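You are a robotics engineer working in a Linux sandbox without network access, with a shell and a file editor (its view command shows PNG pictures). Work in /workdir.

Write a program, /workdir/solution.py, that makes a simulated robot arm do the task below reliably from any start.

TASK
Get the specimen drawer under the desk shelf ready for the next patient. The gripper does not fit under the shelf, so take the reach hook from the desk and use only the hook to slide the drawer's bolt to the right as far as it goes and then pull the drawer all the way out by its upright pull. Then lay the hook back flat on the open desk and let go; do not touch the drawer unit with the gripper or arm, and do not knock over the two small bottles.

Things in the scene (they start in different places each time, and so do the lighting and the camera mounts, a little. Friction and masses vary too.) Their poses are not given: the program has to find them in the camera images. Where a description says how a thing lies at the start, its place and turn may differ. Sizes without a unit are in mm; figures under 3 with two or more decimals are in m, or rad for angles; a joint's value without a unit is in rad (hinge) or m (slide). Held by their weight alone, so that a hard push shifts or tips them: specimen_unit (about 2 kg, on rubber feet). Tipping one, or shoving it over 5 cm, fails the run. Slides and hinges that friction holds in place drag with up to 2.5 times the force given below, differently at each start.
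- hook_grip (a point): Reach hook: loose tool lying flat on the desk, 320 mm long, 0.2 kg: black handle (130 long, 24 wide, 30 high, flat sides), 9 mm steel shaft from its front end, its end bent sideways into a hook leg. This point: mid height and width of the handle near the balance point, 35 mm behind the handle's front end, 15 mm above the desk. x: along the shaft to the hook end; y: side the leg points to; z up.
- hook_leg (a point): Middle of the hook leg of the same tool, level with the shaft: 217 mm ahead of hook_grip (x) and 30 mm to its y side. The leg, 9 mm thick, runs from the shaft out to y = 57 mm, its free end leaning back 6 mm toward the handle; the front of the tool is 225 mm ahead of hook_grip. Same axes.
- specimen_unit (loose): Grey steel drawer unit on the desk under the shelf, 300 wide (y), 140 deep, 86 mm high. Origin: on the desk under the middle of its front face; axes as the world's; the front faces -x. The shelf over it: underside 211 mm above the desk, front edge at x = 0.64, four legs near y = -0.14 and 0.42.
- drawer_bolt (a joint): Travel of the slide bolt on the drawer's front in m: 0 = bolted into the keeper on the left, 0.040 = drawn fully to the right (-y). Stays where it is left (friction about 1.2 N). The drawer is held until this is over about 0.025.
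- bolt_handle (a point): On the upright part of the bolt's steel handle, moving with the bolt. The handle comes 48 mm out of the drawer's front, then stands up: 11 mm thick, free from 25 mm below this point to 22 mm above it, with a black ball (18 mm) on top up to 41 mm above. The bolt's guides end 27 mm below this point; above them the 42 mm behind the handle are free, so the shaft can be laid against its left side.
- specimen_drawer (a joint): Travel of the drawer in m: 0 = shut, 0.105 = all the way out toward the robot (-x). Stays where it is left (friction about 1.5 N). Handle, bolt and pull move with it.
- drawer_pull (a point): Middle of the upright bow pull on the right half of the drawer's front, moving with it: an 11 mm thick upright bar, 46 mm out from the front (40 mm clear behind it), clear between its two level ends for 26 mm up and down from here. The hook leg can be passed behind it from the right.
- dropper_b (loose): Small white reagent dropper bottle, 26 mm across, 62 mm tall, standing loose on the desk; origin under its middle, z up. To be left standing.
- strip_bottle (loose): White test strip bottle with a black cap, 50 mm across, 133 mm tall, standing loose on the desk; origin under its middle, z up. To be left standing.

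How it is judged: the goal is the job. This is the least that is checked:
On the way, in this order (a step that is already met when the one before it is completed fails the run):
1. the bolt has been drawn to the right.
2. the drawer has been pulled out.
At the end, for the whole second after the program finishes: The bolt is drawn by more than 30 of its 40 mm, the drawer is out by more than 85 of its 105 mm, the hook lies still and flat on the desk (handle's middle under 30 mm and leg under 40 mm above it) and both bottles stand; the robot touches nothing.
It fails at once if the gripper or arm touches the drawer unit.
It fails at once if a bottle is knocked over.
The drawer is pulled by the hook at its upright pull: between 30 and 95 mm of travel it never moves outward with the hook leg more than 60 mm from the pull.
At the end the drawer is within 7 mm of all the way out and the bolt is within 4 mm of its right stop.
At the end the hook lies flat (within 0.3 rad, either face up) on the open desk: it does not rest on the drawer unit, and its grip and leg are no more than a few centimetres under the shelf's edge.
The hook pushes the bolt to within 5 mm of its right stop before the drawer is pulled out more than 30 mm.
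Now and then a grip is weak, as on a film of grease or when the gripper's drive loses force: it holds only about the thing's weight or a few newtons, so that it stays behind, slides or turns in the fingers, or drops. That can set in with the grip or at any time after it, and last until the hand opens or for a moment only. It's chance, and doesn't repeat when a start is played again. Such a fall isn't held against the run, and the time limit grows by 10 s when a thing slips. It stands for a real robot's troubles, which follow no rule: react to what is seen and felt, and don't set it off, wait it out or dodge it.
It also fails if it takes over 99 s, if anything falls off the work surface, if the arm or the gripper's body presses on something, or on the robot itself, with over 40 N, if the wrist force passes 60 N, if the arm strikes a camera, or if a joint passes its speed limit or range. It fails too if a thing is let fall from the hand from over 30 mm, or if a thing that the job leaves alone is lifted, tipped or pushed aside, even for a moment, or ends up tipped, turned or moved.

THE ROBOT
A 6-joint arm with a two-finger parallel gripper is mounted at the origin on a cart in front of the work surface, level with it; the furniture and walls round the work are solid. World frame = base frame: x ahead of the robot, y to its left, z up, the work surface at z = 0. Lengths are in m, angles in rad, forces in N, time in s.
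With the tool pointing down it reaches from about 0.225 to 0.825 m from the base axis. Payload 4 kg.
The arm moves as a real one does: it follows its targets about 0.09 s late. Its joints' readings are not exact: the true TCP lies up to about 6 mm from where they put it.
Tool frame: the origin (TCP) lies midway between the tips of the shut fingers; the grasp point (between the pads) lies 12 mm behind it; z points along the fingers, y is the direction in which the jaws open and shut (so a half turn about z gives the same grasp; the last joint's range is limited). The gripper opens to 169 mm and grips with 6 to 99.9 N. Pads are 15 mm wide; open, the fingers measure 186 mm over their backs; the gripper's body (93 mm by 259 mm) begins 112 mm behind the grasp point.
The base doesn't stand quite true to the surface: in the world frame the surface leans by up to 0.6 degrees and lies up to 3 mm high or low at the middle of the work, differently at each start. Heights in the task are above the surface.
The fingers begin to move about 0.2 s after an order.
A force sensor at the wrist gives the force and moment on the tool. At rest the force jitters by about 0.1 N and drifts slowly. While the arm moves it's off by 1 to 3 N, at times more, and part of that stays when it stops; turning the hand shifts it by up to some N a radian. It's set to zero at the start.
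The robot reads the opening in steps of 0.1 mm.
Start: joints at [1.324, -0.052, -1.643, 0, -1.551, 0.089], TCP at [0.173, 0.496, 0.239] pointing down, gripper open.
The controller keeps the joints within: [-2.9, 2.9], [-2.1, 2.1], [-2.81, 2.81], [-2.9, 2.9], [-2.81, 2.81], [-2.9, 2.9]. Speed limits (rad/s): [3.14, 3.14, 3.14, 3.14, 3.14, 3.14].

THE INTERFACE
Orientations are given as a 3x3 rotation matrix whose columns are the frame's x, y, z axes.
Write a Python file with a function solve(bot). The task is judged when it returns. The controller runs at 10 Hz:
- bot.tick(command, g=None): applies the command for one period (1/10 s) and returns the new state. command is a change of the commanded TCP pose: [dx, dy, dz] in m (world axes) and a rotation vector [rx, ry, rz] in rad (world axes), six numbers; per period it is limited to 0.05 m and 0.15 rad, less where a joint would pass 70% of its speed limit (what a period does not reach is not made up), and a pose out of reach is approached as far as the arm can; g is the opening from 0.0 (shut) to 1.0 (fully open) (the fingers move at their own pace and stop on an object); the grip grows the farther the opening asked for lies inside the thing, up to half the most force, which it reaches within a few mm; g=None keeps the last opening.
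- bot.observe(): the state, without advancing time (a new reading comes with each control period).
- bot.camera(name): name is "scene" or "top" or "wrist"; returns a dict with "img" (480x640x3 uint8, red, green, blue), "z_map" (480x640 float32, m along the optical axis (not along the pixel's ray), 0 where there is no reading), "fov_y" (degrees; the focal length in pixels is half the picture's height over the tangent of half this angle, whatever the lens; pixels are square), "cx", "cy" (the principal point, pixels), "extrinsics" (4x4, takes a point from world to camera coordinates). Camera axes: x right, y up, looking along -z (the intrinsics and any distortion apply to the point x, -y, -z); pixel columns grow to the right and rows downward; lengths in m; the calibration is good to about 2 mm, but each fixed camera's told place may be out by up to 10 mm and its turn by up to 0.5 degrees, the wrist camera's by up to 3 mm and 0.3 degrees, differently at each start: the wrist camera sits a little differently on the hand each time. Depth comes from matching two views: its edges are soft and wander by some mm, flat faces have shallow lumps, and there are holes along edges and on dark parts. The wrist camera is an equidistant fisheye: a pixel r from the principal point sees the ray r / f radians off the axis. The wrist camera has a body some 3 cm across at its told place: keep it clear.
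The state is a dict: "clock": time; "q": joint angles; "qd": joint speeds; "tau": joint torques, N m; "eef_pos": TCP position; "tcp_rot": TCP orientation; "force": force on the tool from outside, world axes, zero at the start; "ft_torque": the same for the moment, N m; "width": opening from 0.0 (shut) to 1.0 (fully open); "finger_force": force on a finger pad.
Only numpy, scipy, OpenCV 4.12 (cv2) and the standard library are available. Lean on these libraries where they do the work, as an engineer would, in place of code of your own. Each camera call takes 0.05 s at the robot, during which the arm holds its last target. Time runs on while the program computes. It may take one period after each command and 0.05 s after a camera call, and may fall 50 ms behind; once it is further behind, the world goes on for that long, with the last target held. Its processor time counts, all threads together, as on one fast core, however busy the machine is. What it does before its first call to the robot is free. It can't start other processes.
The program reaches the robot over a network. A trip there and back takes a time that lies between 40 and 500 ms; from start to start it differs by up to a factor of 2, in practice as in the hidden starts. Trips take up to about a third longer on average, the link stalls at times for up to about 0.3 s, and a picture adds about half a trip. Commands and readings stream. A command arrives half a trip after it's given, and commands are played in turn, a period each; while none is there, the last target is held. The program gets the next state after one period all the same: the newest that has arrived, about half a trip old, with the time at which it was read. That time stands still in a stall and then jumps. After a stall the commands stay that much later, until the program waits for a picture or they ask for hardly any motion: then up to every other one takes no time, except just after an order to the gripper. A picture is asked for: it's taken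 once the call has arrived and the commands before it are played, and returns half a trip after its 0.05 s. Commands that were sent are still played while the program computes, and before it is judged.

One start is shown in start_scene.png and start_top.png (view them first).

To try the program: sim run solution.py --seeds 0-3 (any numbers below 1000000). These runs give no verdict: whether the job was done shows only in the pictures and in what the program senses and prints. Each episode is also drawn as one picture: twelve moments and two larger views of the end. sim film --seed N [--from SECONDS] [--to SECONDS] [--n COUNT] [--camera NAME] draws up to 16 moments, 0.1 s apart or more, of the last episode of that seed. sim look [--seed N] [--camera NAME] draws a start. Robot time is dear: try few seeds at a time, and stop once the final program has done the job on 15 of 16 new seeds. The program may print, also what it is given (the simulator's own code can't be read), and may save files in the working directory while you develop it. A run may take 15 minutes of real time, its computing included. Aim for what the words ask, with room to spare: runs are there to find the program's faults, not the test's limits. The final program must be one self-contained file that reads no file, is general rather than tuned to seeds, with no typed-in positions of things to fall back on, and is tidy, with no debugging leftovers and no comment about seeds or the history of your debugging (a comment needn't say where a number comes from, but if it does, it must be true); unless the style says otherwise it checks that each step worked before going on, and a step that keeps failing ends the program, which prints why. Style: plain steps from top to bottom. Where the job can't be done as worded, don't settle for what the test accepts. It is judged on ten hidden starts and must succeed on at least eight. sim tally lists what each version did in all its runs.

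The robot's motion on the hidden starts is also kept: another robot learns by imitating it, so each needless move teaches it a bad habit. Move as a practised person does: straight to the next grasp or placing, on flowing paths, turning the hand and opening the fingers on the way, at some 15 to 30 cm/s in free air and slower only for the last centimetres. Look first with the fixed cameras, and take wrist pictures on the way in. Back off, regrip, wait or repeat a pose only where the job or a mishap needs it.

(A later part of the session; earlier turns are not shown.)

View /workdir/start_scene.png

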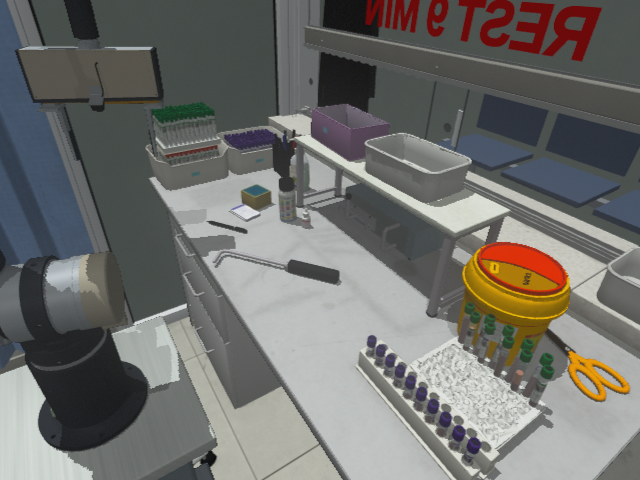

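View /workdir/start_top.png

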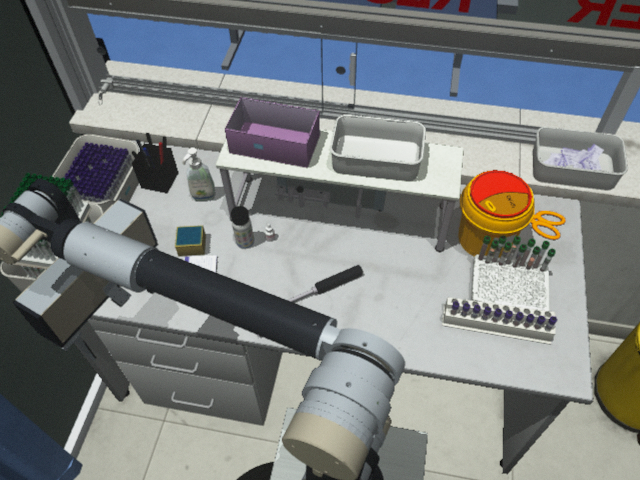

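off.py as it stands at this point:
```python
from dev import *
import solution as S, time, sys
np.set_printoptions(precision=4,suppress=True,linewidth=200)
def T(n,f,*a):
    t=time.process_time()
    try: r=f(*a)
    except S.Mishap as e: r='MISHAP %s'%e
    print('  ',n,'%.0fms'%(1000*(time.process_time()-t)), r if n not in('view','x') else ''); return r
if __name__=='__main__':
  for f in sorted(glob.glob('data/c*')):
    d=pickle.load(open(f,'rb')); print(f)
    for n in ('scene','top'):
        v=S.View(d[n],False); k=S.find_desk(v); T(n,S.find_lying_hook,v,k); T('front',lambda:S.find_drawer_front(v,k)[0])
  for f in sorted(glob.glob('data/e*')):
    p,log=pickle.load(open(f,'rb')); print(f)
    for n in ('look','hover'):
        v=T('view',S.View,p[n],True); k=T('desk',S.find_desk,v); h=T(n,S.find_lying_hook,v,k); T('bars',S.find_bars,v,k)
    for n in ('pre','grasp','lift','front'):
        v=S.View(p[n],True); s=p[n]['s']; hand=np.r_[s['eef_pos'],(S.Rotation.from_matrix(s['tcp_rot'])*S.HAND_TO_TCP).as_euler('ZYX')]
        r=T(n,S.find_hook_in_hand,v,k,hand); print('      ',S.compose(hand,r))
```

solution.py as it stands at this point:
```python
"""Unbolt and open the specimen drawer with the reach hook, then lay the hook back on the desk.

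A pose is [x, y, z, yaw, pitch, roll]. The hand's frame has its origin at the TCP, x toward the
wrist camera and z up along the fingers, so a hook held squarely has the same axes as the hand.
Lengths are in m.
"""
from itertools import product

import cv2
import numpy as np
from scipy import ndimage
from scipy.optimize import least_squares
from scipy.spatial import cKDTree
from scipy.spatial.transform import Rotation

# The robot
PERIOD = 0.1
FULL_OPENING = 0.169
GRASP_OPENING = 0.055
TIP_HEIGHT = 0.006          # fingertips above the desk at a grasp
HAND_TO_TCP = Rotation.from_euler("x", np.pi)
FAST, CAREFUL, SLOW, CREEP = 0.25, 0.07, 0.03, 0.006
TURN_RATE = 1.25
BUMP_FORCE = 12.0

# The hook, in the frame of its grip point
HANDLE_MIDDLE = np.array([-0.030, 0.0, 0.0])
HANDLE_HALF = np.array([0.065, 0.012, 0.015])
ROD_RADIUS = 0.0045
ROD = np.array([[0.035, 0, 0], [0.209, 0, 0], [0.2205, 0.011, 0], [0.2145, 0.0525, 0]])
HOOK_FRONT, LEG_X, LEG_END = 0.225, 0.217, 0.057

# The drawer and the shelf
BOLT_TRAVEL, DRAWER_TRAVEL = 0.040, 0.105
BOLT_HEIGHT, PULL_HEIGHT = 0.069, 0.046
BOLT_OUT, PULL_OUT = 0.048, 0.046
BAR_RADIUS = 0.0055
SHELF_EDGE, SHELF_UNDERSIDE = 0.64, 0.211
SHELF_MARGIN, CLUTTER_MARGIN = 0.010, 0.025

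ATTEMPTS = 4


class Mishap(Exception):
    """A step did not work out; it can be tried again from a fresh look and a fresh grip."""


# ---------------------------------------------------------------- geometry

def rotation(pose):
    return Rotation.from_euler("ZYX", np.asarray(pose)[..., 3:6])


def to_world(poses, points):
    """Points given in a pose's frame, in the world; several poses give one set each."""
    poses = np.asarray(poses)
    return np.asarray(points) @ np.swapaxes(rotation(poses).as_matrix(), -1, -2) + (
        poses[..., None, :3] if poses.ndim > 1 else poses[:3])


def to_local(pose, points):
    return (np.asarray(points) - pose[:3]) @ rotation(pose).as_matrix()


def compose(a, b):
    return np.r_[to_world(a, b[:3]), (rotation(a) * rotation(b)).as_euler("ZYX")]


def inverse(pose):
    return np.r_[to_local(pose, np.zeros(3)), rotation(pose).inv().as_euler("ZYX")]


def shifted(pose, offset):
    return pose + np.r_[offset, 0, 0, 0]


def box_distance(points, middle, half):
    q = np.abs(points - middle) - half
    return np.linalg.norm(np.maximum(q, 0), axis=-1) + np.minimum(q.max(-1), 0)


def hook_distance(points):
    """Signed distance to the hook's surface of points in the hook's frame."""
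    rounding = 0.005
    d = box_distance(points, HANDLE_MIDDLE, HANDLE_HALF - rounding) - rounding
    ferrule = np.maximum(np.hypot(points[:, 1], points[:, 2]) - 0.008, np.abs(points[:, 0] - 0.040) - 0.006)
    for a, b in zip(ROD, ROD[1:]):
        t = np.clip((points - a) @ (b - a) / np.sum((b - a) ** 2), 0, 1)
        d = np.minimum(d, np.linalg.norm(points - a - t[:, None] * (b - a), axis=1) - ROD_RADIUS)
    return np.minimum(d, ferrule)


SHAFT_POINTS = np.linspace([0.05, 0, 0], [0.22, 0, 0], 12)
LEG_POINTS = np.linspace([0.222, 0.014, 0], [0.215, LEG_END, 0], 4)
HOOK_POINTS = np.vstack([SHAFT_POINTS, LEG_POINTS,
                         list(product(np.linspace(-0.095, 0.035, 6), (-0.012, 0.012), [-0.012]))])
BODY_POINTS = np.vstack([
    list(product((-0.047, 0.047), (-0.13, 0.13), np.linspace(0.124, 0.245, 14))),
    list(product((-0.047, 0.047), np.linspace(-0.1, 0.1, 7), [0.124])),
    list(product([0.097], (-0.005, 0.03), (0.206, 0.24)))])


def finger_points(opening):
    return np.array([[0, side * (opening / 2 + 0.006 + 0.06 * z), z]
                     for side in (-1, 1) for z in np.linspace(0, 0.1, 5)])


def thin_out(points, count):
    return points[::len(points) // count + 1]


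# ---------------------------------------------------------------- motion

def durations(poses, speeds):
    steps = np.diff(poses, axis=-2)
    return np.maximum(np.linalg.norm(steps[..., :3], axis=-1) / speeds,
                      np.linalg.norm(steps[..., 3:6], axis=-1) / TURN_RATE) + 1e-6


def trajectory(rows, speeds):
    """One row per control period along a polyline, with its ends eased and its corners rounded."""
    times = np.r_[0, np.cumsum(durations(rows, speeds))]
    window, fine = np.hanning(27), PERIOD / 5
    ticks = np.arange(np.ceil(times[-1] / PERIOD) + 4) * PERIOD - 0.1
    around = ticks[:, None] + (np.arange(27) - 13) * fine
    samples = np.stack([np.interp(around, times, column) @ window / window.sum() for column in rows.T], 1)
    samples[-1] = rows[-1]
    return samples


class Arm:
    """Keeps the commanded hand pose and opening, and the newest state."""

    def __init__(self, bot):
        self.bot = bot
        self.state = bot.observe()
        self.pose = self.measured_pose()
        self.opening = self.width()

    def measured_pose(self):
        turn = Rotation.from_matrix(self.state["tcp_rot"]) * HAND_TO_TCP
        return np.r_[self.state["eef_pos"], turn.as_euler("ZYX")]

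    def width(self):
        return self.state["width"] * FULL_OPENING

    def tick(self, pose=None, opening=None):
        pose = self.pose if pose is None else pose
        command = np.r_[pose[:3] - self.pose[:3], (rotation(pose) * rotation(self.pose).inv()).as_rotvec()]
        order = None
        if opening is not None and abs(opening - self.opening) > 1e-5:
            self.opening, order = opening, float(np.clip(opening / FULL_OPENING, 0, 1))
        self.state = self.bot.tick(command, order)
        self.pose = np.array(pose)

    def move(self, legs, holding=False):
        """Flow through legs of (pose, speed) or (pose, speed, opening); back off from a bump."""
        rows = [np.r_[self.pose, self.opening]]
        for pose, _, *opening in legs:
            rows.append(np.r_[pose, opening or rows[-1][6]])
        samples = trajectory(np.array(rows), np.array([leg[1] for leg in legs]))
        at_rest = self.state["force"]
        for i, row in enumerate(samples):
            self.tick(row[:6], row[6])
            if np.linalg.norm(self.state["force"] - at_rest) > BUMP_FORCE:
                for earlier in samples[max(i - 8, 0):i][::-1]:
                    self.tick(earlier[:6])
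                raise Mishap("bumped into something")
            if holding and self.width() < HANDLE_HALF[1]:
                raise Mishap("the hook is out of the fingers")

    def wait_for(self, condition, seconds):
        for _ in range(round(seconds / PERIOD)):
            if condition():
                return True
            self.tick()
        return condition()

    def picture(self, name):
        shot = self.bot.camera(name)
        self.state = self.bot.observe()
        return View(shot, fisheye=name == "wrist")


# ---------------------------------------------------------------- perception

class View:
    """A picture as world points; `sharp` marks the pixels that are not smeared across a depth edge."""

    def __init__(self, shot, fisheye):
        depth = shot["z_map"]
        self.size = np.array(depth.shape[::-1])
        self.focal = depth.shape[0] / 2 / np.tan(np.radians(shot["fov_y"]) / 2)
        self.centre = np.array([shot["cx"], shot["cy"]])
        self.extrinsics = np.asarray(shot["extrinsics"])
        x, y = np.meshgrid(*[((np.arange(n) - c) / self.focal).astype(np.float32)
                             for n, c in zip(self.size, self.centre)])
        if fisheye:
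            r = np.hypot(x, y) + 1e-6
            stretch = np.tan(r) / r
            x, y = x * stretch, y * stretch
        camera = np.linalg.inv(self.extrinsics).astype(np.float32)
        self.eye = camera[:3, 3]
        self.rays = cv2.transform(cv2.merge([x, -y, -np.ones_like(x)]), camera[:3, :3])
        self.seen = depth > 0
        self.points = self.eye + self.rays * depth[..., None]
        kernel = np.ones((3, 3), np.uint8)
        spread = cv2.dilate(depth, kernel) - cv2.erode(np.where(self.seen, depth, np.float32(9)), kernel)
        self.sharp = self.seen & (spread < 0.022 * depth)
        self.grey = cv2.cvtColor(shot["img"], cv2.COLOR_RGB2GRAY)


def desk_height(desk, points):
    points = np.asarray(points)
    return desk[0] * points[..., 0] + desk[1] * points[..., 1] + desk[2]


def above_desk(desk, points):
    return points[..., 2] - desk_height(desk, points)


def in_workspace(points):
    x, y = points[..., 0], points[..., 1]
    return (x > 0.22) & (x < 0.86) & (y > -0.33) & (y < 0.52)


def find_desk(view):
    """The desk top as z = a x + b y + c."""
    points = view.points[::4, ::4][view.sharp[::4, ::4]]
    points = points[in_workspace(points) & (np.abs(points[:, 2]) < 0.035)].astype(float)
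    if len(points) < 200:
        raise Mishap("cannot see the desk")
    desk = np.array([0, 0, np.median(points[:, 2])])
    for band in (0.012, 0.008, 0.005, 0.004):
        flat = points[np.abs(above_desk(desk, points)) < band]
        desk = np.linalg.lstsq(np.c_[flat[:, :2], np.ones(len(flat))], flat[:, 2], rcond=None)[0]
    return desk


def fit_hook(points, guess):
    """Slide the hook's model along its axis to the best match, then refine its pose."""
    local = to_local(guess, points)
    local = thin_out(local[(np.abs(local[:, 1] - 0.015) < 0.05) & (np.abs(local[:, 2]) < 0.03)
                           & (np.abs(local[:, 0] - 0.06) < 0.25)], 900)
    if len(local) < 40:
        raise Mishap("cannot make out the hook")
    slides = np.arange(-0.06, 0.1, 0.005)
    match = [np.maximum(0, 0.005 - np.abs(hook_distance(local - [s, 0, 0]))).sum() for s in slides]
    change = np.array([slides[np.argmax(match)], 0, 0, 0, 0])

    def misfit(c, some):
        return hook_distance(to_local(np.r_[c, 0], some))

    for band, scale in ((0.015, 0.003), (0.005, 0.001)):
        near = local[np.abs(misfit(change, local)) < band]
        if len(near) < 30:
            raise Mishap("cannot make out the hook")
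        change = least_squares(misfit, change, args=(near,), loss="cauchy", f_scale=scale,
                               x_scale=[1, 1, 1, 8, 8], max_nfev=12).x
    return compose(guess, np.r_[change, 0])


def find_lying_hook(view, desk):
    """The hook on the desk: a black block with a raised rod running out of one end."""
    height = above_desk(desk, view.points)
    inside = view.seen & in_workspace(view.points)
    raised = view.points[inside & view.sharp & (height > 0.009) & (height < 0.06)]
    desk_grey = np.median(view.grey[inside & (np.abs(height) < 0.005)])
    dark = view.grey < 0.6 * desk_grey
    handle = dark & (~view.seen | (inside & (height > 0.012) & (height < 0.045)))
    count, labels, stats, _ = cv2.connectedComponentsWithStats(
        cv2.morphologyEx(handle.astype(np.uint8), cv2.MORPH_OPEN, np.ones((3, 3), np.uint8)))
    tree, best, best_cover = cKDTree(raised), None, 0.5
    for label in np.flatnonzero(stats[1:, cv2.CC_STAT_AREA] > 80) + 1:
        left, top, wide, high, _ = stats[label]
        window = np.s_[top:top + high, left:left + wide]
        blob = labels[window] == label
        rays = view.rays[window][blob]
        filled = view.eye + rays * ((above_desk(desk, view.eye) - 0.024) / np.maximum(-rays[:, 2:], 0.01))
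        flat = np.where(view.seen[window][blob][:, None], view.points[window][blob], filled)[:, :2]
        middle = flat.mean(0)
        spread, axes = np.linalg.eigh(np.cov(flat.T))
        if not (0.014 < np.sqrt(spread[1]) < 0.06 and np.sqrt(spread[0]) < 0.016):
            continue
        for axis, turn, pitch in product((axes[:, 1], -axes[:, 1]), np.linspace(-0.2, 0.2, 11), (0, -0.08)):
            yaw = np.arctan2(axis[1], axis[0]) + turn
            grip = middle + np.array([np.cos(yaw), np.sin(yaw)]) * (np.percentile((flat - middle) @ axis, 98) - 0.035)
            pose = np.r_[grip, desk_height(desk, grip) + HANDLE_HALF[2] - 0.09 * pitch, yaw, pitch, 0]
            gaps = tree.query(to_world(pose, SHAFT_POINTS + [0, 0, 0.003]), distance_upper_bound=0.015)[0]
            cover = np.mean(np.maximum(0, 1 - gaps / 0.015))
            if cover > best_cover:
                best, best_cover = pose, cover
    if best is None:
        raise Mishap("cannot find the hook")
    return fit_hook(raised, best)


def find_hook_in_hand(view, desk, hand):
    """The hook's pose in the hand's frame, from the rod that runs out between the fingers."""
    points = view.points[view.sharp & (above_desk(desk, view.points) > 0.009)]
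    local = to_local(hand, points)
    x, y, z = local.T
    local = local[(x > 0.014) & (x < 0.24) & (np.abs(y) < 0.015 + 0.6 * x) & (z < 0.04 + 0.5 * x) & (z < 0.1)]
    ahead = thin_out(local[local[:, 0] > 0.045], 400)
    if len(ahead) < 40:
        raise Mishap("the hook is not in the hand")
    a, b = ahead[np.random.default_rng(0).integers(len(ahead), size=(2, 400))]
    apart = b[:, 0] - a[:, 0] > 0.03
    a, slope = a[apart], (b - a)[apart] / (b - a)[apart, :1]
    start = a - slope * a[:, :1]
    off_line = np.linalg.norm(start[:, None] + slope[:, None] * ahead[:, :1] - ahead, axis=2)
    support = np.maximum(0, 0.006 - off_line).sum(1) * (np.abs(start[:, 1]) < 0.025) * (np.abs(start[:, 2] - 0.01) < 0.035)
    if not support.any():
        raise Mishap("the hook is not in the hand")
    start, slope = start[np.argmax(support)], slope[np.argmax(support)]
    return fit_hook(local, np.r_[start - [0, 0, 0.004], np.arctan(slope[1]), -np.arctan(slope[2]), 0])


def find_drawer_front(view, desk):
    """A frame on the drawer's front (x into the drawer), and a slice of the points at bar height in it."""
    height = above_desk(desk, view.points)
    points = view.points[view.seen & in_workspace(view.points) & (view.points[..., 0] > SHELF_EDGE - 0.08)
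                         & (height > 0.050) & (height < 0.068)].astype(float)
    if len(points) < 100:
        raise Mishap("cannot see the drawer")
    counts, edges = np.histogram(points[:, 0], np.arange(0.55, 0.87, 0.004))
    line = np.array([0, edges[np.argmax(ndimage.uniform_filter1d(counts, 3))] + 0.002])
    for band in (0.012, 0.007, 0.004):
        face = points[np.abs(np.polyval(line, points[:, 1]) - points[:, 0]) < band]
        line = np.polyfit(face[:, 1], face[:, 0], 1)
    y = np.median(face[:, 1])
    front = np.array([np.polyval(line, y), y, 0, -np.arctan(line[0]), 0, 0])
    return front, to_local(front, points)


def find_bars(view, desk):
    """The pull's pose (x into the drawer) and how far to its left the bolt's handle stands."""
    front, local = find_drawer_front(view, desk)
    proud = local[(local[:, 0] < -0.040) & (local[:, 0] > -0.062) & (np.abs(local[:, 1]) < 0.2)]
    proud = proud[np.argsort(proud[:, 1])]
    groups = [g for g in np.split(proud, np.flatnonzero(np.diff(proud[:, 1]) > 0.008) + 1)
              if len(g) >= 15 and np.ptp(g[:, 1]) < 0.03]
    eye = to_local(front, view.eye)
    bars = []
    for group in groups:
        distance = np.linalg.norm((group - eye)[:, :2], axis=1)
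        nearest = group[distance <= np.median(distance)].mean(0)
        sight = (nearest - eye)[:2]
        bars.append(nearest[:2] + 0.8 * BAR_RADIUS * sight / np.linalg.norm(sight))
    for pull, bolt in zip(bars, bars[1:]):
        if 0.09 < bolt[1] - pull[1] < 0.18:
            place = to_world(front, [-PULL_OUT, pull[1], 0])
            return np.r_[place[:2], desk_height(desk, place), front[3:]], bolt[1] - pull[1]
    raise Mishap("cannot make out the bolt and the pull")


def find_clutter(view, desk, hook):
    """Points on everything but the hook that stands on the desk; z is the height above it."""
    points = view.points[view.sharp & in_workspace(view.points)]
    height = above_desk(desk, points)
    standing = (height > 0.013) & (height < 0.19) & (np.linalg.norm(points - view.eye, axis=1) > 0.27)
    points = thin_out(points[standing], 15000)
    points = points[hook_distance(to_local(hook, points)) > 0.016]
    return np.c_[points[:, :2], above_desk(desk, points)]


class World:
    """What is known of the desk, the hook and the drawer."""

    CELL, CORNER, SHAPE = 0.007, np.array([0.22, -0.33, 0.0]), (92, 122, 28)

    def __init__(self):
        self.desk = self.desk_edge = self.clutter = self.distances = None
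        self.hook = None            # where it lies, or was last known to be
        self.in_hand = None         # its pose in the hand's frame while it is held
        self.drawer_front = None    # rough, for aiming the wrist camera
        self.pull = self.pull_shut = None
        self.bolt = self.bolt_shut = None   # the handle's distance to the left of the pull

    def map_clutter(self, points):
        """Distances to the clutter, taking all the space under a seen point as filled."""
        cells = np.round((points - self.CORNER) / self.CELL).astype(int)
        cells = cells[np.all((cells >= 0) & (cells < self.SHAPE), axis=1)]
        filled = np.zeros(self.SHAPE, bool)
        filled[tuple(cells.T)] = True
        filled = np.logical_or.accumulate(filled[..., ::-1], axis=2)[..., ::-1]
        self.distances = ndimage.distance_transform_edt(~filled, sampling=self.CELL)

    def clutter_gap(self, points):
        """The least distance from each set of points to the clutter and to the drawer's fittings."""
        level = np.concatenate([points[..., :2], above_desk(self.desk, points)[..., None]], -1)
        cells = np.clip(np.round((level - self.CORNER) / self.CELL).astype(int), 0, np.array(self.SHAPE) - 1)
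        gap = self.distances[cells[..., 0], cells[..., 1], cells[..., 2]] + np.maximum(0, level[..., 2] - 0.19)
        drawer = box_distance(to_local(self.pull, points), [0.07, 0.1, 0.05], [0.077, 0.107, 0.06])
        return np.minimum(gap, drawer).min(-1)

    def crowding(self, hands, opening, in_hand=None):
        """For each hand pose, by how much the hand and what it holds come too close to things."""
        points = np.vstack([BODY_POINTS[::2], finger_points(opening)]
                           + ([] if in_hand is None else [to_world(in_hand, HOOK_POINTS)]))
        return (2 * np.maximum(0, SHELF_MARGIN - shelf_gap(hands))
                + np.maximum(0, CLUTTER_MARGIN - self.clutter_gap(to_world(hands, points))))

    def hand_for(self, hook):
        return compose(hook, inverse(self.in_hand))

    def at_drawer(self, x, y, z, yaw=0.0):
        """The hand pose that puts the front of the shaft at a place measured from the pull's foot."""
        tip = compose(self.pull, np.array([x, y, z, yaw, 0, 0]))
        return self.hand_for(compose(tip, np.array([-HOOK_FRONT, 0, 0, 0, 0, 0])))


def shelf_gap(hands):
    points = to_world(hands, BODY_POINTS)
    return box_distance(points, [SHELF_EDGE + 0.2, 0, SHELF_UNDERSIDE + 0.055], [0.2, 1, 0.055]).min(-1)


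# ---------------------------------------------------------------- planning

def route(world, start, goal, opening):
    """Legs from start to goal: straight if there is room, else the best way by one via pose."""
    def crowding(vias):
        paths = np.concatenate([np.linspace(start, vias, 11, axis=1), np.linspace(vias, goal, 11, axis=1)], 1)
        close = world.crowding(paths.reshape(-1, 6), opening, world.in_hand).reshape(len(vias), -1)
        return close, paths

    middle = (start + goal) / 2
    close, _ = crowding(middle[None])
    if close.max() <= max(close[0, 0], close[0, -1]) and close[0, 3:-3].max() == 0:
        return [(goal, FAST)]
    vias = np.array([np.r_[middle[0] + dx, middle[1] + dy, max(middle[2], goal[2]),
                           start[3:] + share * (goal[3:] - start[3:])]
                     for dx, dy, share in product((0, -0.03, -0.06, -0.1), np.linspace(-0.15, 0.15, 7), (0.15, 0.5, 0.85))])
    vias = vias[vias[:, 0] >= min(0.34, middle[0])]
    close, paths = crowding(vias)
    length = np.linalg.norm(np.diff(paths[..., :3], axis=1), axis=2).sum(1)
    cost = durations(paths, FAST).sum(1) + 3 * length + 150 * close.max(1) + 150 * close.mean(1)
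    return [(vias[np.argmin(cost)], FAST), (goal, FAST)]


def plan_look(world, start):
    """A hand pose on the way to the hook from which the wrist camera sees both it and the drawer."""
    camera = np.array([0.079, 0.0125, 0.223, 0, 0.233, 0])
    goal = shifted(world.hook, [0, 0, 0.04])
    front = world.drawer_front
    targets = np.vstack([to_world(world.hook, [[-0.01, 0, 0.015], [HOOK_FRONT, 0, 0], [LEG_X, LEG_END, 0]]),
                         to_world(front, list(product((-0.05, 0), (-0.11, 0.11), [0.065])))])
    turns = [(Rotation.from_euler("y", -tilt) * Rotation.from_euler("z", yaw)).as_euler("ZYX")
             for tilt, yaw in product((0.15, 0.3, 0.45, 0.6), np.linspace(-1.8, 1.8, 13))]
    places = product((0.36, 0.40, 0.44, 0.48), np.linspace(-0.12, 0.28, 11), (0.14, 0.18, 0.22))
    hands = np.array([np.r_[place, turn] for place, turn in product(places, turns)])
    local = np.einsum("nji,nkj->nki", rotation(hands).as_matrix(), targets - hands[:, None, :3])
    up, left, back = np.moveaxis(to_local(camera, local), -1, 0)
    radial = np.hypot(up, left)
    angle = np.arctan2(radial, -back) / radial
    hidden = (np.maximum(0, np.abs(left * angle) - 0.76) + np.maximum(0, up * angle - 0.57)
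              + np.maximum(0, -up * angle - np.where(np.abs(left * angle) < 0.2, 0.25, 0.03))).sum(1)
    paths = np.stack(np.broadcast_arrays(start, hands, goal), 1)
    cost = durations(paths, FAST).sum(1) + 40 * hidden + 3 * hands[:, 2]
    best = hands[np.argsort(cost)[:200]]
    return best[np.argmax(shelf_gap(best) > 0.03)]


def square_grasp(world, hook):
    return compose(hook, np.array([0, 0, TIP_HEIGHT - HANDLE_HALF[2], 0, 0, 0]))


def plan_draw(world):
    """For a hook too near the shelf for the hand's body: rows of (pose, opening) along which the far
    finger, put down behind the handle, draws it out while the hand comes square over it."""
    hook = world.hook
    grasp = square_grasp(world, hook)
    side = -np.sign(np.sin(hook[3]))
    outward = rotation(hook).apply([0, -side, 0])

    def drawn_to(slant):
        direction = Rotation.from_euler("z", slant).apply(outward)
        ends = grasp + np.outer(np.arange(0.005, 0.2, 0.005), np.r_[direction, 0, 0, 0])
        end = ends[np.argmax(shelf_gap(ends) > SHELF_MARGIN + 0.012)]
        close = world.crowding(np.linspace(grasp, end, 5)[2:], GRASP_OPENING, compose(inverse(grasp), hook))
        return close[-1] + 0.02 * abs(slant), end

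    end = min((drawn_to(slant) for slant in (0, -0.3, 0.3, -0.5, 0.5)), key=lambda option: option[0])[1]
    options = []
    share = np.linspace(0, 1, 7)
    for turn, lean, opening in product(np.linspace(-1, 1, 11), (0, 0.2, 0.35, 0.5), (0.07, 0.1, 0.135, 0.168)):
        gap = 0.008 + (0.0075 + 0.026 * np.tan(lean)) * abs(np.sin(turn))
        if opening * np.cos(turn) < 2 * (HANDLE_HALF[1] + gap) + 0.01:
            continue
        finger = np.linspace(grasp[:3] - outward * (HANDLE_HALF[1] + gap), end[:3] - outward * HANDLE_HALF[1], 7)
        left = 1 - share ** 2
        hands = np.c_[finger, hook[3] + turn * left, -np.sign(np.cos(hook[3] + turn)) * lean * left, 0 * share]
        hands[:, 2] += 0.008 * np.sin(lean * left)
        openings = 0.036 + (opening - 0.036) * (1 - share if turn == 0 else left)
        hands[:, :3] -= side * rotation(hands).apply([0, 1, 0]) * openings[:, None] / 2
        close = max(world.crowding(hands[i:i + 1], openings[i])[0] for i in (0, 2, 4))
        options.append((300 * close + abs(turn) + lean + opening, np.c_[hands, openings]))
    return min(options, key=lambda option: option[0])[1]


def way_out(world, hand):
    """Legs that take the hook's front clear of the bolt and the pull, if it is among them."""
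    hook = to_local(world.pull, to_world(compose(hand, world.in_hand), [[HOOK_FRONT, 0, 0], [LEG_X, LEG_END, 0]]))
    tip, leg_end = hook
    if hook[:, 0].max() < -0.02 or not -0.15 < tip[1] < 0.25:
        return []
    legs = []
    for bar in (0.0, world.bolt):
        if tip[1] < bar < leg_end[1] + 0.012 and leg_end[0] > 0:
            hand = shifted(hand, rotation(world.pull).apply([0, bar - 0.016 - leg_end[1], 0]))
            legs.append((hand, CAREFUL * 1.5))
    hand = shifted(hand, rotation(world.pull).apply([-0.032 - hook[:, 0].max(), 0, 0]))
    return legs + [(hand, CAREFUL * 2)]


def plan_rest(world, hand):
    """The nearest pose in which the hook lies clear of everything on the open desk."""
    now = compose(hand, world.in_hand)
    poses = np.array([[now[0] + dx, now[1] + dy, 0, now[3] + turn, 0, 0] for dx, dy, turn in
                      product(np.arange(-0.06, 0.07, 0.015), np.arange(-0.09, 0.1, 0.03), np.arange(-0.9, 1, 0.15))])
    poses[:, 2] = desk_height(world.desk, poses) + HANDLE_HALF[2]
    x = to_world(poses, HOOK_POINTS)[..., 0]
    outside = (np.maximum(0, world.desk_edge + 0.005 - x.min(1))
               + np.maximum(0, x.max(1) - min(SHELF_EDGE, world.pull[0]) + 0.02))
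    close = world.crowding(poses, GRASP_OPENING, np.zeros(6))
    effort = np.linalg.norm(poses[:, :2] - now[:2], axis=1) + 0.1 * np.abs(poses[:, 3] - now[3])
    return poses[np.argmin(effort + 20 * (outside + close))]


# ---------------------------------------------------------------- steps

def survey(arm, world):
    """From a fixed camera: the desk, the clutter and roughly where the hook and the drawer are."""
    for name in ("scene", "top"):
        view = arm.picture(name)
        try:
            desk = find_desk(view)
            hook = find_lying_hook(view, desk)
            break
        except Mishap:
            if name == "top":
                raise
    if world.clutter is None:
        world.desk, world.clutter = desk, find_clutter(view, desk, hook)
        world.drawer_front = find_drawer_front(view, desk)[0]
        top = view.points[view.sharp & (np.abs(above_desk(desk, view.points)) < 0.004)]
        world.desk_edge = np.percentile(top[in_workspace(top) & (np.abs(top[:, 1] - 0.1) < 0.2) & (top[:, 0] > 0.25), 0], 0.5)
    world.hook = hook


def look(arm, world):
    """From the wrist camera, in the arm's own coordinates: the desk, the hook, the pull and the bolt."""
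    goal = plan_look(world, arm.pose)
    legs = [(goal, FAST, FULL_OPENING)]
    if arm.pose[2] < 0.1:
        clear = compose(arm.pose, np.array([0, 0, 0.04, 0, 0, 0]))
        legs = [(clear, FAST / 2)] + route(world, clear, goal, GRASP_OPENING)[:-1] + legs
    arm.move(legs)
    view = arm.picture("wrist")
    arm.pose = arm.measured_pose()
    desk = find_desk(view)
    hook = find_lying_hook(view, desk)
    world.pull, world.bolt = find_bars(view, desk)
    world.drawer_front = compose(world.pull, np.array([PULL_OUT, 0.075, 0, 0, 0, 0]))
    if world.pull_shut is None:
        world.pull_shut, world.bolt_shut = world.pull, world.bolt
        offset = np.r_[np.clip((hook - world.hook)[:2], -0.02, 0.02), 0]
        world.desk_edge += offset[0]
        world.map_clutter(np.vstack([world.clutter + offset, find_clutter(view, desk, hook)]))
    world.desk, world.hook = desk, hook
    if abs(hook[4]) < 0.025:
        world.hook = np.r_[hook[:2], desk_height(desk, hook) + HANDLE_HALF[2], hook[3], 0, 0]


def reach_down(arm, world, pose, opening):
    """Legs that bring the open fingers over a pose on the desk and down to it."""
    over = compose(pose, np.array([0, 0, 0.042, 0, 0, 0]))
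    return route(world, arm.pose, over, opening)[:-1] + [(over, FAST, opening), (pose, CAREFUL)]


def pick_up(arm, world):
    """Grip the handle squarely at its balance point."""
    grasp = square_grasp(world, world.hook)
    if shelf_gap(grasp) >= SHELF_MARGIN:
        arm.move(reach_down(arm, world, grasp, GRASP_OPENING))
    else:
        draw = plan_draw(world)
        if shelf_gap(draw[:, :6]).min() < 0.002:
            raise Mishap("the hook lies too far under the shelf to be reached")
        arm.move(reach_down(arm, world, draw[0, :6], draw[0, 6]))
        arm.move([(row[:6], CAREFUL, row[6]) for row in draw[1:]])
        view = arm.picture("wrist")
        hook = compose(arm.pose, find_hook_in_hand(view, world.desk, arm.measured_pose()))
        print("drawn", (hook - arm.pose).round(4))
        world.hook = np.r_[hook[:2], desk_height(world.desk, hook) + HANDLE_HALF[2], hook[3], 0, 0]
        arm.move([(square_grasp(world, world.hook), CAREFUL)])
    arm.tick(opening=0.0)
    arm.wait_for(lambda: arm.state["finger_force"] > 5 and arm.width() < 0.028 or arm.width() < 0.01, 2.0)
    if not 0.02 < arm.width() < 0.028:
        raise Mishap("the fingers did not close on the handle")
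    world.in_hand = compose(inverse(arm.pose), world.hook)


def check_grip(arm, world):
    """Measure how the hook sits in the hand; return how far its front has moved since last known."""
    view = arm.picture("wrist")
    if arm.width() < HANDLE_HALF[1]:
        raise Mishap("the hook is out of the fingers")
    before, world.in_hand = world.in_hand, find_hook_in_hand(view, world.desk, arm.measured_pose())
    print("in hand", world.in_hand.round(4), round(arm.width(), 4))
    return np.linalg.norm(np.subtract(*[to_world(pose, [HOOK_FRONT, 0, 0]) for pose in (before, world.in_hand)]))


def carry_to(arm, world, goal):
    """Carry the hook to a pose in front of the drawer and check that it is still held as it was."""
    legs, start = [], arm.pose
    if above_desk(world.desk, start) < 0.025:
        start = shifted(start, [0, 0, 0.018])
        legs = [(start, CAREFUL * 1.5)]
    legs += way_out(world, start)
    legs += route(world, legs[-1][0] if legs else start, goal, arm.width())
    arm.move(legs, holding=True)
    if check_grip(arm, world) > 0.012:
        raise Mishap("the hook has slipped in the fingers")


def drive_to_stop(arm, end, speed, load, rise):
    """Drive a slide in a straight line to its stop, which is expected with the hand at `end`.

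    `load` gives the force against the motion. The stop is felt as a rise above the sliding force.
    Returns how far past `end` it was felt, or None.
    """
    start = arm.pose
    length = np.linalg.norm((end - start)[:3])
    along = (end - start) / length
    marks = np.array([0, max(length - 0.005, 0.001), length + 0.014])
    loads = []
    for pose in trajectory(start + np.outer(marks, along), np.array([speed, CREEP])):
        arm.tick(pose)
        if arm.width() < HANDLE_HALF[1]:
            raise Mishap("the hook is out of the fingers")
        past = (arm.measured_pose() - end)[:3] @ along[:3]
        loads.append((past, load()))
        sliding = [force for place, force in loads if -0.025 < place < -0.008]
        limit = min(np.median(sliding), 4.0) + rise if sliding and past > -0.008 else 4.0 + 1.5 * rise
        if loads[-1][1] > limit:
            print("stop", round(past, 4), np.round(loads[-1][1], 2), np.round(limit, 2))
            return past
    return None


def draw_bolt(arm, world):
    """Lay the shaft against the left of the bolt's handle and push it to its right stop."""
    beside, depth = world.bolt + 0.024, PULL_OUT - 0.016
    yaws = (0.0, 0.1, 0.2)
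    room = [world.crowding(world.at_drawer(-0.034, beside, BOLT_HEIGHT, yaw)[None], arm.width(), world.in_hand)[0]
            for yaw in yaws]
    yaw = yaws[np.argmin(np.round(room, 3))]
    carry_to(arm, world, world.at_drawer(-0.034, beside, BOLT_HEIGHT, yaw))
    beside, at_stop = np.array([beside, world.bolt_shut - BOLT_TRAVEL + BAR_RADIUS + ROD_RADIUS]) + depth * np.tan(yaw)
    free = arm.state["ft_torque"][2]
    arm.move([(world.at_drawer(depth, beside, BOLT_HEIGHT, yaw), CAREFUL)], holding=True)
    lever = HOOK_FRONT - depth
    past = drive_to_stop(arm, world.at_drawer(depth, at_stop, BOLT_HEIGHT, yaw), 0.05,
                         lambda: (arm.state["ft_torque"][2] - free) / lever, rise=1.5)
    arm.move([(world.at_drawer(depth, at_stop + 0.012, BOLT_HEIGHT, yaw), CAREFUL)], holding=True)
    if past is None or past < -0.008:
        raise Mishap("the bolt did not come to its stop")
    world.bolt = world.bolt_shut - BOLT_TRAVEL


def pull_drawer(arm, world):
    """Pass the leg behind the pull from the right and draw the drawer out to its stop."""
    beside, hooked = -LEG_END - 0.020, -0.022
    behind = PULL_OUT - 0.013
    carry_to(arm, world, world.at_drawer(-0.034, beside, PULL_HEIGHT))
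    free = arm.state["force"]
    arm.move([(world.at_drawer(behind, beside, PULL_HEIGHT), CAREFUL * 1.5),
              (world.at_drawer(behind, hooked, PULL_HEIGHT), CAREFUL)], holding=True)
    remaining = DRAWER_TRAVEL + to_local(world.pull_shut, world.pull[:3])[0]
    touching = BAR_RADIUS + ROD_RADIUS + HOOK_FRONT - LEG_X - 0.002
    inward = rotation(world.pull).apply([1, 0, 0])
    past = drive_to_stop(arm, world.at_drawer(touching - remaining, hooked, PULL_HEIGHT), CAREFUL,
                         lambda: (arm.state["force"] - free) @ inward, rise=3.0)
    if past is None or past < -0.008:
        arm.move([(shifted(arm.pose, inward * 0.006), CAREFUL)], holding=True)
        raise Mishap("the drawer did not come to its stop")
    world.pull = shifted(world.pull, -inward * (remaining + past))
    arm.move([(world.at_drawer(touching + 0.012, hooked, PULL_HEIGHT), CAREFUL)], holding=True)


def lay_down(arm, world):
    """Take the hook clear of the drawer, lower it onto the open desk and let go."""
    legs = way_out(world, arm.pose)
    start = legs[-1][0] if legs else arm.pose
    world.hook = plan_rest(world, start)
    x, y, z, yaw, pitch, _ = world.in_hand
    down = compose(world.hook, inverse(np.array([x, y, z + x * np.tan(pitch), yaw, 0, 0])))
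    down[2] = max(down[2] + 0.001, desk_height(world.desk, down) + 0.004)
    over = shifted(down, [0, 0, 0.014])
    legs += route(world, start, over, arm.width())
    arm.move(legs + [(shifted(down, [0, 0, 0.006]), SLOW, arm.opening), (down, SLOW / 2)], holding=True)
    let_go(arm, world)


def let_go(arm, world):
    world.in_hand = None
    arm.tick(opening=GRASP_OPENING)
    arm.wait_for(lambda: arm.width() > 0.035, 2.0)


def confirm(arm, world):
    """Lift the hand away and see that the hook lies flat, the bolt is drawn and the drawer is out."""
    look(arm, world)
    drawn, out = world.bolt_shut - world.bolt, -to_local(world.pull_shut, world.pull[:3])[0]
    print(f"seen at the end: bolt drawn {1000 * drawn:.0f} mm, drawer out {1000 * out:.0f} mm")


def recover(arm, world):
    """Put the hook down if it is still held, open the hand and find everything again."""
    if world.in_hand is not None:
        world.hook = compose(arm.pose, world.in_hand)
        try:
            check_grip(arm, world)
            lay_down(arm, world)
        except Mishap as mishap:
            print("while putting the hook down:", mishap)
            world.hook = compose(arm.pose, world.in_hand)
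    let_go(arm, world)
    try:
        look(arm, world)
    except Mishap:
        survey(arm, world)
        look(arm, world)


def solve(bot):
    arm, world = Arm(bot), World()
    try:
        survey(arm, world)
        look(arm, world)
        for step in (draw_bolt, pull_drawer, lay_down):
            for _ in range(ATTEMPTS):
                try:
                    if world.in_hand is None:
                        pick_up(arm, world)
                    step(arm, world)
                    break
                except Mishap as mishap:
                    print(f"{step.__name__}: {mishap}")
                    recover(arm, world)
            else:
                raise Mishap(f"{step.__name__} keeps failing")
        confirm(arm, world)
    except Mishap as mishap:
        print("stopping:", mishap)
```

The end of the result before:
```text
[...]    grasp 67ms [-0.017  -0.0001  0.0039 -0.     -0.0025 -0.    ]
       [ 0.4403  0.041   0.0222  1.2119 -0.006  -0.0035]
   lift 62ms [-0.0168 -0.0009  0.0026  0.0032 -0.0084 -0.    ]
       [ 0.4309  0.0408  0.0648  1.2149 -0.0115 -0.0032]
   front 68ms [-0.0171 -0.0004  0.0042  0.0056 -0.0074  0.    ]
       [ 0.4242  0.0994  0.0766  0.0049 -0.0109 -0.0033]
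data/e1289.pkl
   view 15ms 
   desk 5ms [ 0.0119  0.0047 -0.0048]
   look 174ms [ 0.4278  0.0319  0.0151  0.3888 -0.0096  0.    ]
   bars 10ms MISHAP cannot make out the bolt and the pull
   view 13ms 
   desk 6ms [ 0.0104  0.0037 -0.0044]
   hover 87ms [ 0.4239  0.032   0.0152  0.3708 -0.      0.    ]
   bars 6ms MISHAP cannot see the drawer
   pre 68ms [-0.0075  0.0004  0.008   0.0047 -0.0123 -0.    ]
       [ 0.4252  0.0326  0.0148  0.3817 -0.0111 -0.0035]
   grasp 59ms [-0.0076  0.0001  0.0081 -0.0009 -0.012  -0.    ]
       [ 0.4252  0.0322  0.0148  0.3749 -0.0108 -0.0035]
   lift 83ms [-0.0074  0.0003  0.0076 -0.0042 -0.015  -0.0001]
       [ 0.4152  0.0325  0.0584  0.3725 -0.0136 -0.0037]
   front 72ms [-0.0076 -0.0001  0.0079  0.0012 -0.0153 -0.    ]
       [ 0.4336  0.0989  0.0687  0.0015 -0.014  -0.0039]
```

```bash
cd /workdir; python3 - <<'E'
s=open('solution.py').read()
a=s.index("    change = np.array([slides[np.argmax(match)]"); b=s.index("def find_lying_hook")
s=s[:a]+'''    pose = np.array([slides[np.argmax(match)], 0, 0, 0, 0, 0])
    for band, scale in ((0.015, 0.003), (0.005, 0.001)):
        near = to_local(pose, local)
        near = near[np.abs(hook_distance(near)) < band]
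        if len(near) < 30:
            raise Mishap("cannot make out the hook")
        change = least_squares(lambda c: hook_distance(to_local(np.r_[c, 0], near)), np.zeros(5), loss="cauchy",
                               f_scale=scale, x_scale=[0.004] * 3 + [0.03] * 2, ftol=1e-3, max_nfev=12).x
        pose = compose(pose, np.r_[change, 0])
    return compose(guess, pose)


'''+s[b:]
a=s.index("        for axis, turn, pitch in product"); b=s.index("    if best is None")
s=s[:a]+'''        for axis in (axes[:, 1], -axes[:, 1]):
            ahead = np.percentile((flat - middle) @ axis, 98) - 0.035
            turn, pitch = np.array(list(product(np.linspace(-0.2, 0.2, 11), (0, -0.08)))).T
            yaw = np.arctan2(axis[1], axis[0]) + turn
            grip = middle + ahead * np.c_[np.cos(yaw), np.sin(yaw)]
            poses = np.c_[grip, desk_height(desk, grip) + HANDLE_HALF[2] - 0.09 * pitch, yaw, pitch, 0 * yaw]
            cover = covered(poses, 0) - (covered(poses, 0.03) + covered(poses, -0.03)) / 2
            if cover.max() > best_cover:
                best, best_cover = poses[np.argmax(cover)], cover.max()
'''+s[b:]
s=s.replace('''    tree, best, best_cover = cKDTree(raised), None, 0.5
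''','''    tree, best, best_cover = cKDTree(raised, balanced_tree=False, compact_nodes=False), None, 0.45

    def covered(poses, aside):
        gaps = tree.query(to_world(poses, SHAFT_POINTS + [0, aside, 0.003]), distance_upper_bound=0.015)[0]
        return np.maximum(0, 1 - gaps / 0.015).mean(1)

''')
a=s.index('    for name in ("scene", "top"):'); b=s.index("    if world.clutter is None:")
s=s[:a]+'''    view = arm.picture("scene")
    desk = find_desk(view)
    hook = find_lying_hook(view, desk)
'''+s[b:]
s=s.replace('''    if abs(hook[4]) < 0.025:
        world.hook = np.r_[hook[:2], desk_height(desk, hook) + HANDLE_HALF[2], hook[3], 0, 0]
''','')
s=s.replace('''    return compose(hook, np.array([0, 0, TIP_HEIGHT - HANDLE_HALF[2], 0, 0, 0]))''','''    grasp = compose(hook, np.array([0, 0, TIP_HEIGHT - HANDLE_HALF[2], 0, 0, 0]))
    grasp[2] = max(grasp[2], desk_height(world.desk, grasp) + TIP_HEIGHT)
    return grasp''')
s=s.replace('''        world.hook = np.r_[hook[:2], desk_height(world.desk, hook) + HANDLE_HALF[2], hook[3], 0, 0]
''','''        world.hook = hook
''')
s=s.replace("From a fixed camera","From the scene camera")
open('solution.py','w').write(s)
E
OMP_NUM_THREADS=1 OPENBLAS_NUM_THREADS=1 python3 off.py | grep -v front.*ms.*0.7
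cat > mk.py <<'E'
# builds dbg.py = solution.py + a recording proxy round the bot
s=open('solution.py').read().replace("def solve(bot):","def _solve(bot):")
s+='''

def solve(bot):
    import pickle, os, sys, traceback
    rec=[]
    def where():
        f=sys._getframe(2); n=[]
        while f and f.f_code.co_name!='_solve': n.append(f.f_code.co_name); f=f.f_back
        return '/'.join(n[::-1])
    class P:
        def observe(s): return bot.observe()
        def tick(s,c,g=None):
            st=bot.tick(c,g); rec.append(('t',where(),np.array(c),g,st)); return st
        def camera(s,n):
            c=bot.camera(n); rec.append(('c',where(),n,c,bot.observe())); print('[%.1f] pic'%bot.observe()['clock'],where()); return c
    try: _solve(P())
    except Exception: traceback.print_exc(file=sys.stdout)
    finally:
        import time
        n='data/r%d_%d.pkl'%(os.getpid(),int(rec[0][3]['img'].sum())%10000); pickle.dump(rec,open(n,'wb')); print(n)
'''
open('dbg.py','w').write(s)
E
python3 mk.py; sim run dbg.py --seeds 2
```

```text
data/c0_874.pkl
   scene 99ms [0.4949 0.1007 0.0109 1.0642 0.0058 0.    ]
   top 151ms [ 0.483   0.1119  0.0091  1.0393 -0.0083  0.    ]
data/c1_872.pkl
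   scene 95ms [ 0.4214  0.0406  0.0111  0.3723 -0.0015  0.    ]
   top 133ms [ 0.6128  0.4091  0.0335  0.5108  0.0343 -0.    ]
data/c2_876.pkl
   scene 56ms [ 0.4609  0.0596  0.0078  0.8654 -0.012   0.    ]
   top 71ms [ 0.4565  0.046   0.0136  0.8507 -0.0113 -0.    ]
data/c3_870.pkl
   scene 45ms [ 0.4418  0.0412  0.0198  1.1637 -0.0053 -0.    ]
   top 47ms MISHAP cannot find the hook
data/c4_909.pkl
   scene 68ms [ 0.5164  0.0337  0.0186  2.1138  0.0041 -0.    ]
   top 86ms [ 0.7539  0.1783  0.0129 -1.5509 -0.0548 -0.0034]
data/c5_912.pkl
   scene 72ms [ 0.5125  0.1055  0.0116  2.1718 -0.0193 -0.    ]
   top 90ms [ 0.5211  0.0951 -0.0058  2.1448 -0.0381  0.0001]
data/e1286.pkl
   view 13ms 
   desk 3ms [0.0037 0.0048 0.0078]
   look 36ms [ 0.4415  0.0396  0.0241  1.1858 -0.0039  0.    ]
   bars 7ms (array([0.7195, 0.1073, 0.011 , 0.0102, 0.    , 0.    ]), np.float64(0.1520635676585323))
   view 9ms 
   desk 3ms [0.0039 0.006  0.006 ]
   hover 42ms [ 0.4426  0.0404  0.0226  1.1855 -0.008  -0.    ]
   bars 5ms MISHAP cannot see the drawer
   pre 32ms [-0.017  -0.0029  0.0038 -0.027  -0.0035  0.0001]
       [ 0.4429  0.0404  0.0222  1.1854 -0.0071 -0.0032]
   grasp 32ms [-0.017  -0.0001  0.0039 -0.0001 -0.0025 -0.    ]
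       [ 0.4403  0.041   0.0222  1.2118 -0.006  -0.0035]
   lift 28ms [-0.0168 -0.0009  0.0026  0.0032 -0.0084 -0.    ]
       [ 0.4309  0.0408  0.0648  1.2149 -0.0115 -0.0032]
       [ 0.4242  0.0995  0.0766  0.0048 -0.0109 -0.0033]
data/e1289.pkl
   view 10ms 
   desk 3ms [ 0.0119  0.0047 -0.0048]
   look 43ms [ 0.4279  0.0319  0.0151  0.3889 -0.0097 -0.    ]
   bars 7ms MISHAP cannot make out the bolt and the pull
   view 9ms 
   desk 4ms [ 0.0104  0.0037 -0.0044]
   hover 41ms [ 0.4251  0.0324  0.015   0.3844 -0.0116 -0.    ]
   bars 6ms MISHAP cannot see the drawer
   pre 30ms [-0.0075  0.0005  0.008   0.0044 -0.0122 -0.    ]
       [ 0.4251  0.0327  0.0148  0.3814 -0.011  -0.0035]
   grasp 28ms [-0.0076  0.0001  0.0081 -0.0009 -0.012  -0.    ]
       [ 0.4252  0.0322  0.0148  0.375  -0.0108 -0.0035]
   lift 33ms [-0.0072  0.0003  0.0076 -0.0042 -0.0152 -0.0001]
       [ 0.4153  0.0325  0.0583  0.3725 -0.0139 -0.0037]
       [ 0.4336  0.0989  0.0687  0.0013 -0.0141 -0.0039]
seed 2: ran (27.42 s, 0.32 s of it while the program computed)
  peaks (forces smoothed over 0.04 s; joint_speed as a share of its limit): {'wrist_N': 8.16, 'joint_speed': 0.4}
  printed:
    [0.3] pic survey/picture
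    [2.8] pic look/picture
    [7.4] pic draw_bolt/carry_to/check_grip/picture
    in hand [-0.0026  0.0003  0.0084 -0.0115 -0.005   0.    ] 0.0236
    stop 0.0018 5.03 4.5
    [14.4] pic pull_drawer/carry_to/check_grip/picture
    in hand [-0.0027  0.0003  0.0086 -0.0091 -0.0031 -0.    ] 0.0236
    stop 0.0039 7.24 5.95
    [26.0] pic confirm/look/picture
    seen at the end: bolt drawn 39 mm, drawer out 107 mm
    data/r2539_4808.pkl
seed 2 drawn, picture: /workdir/pics/film_12_2.png
1 run
```

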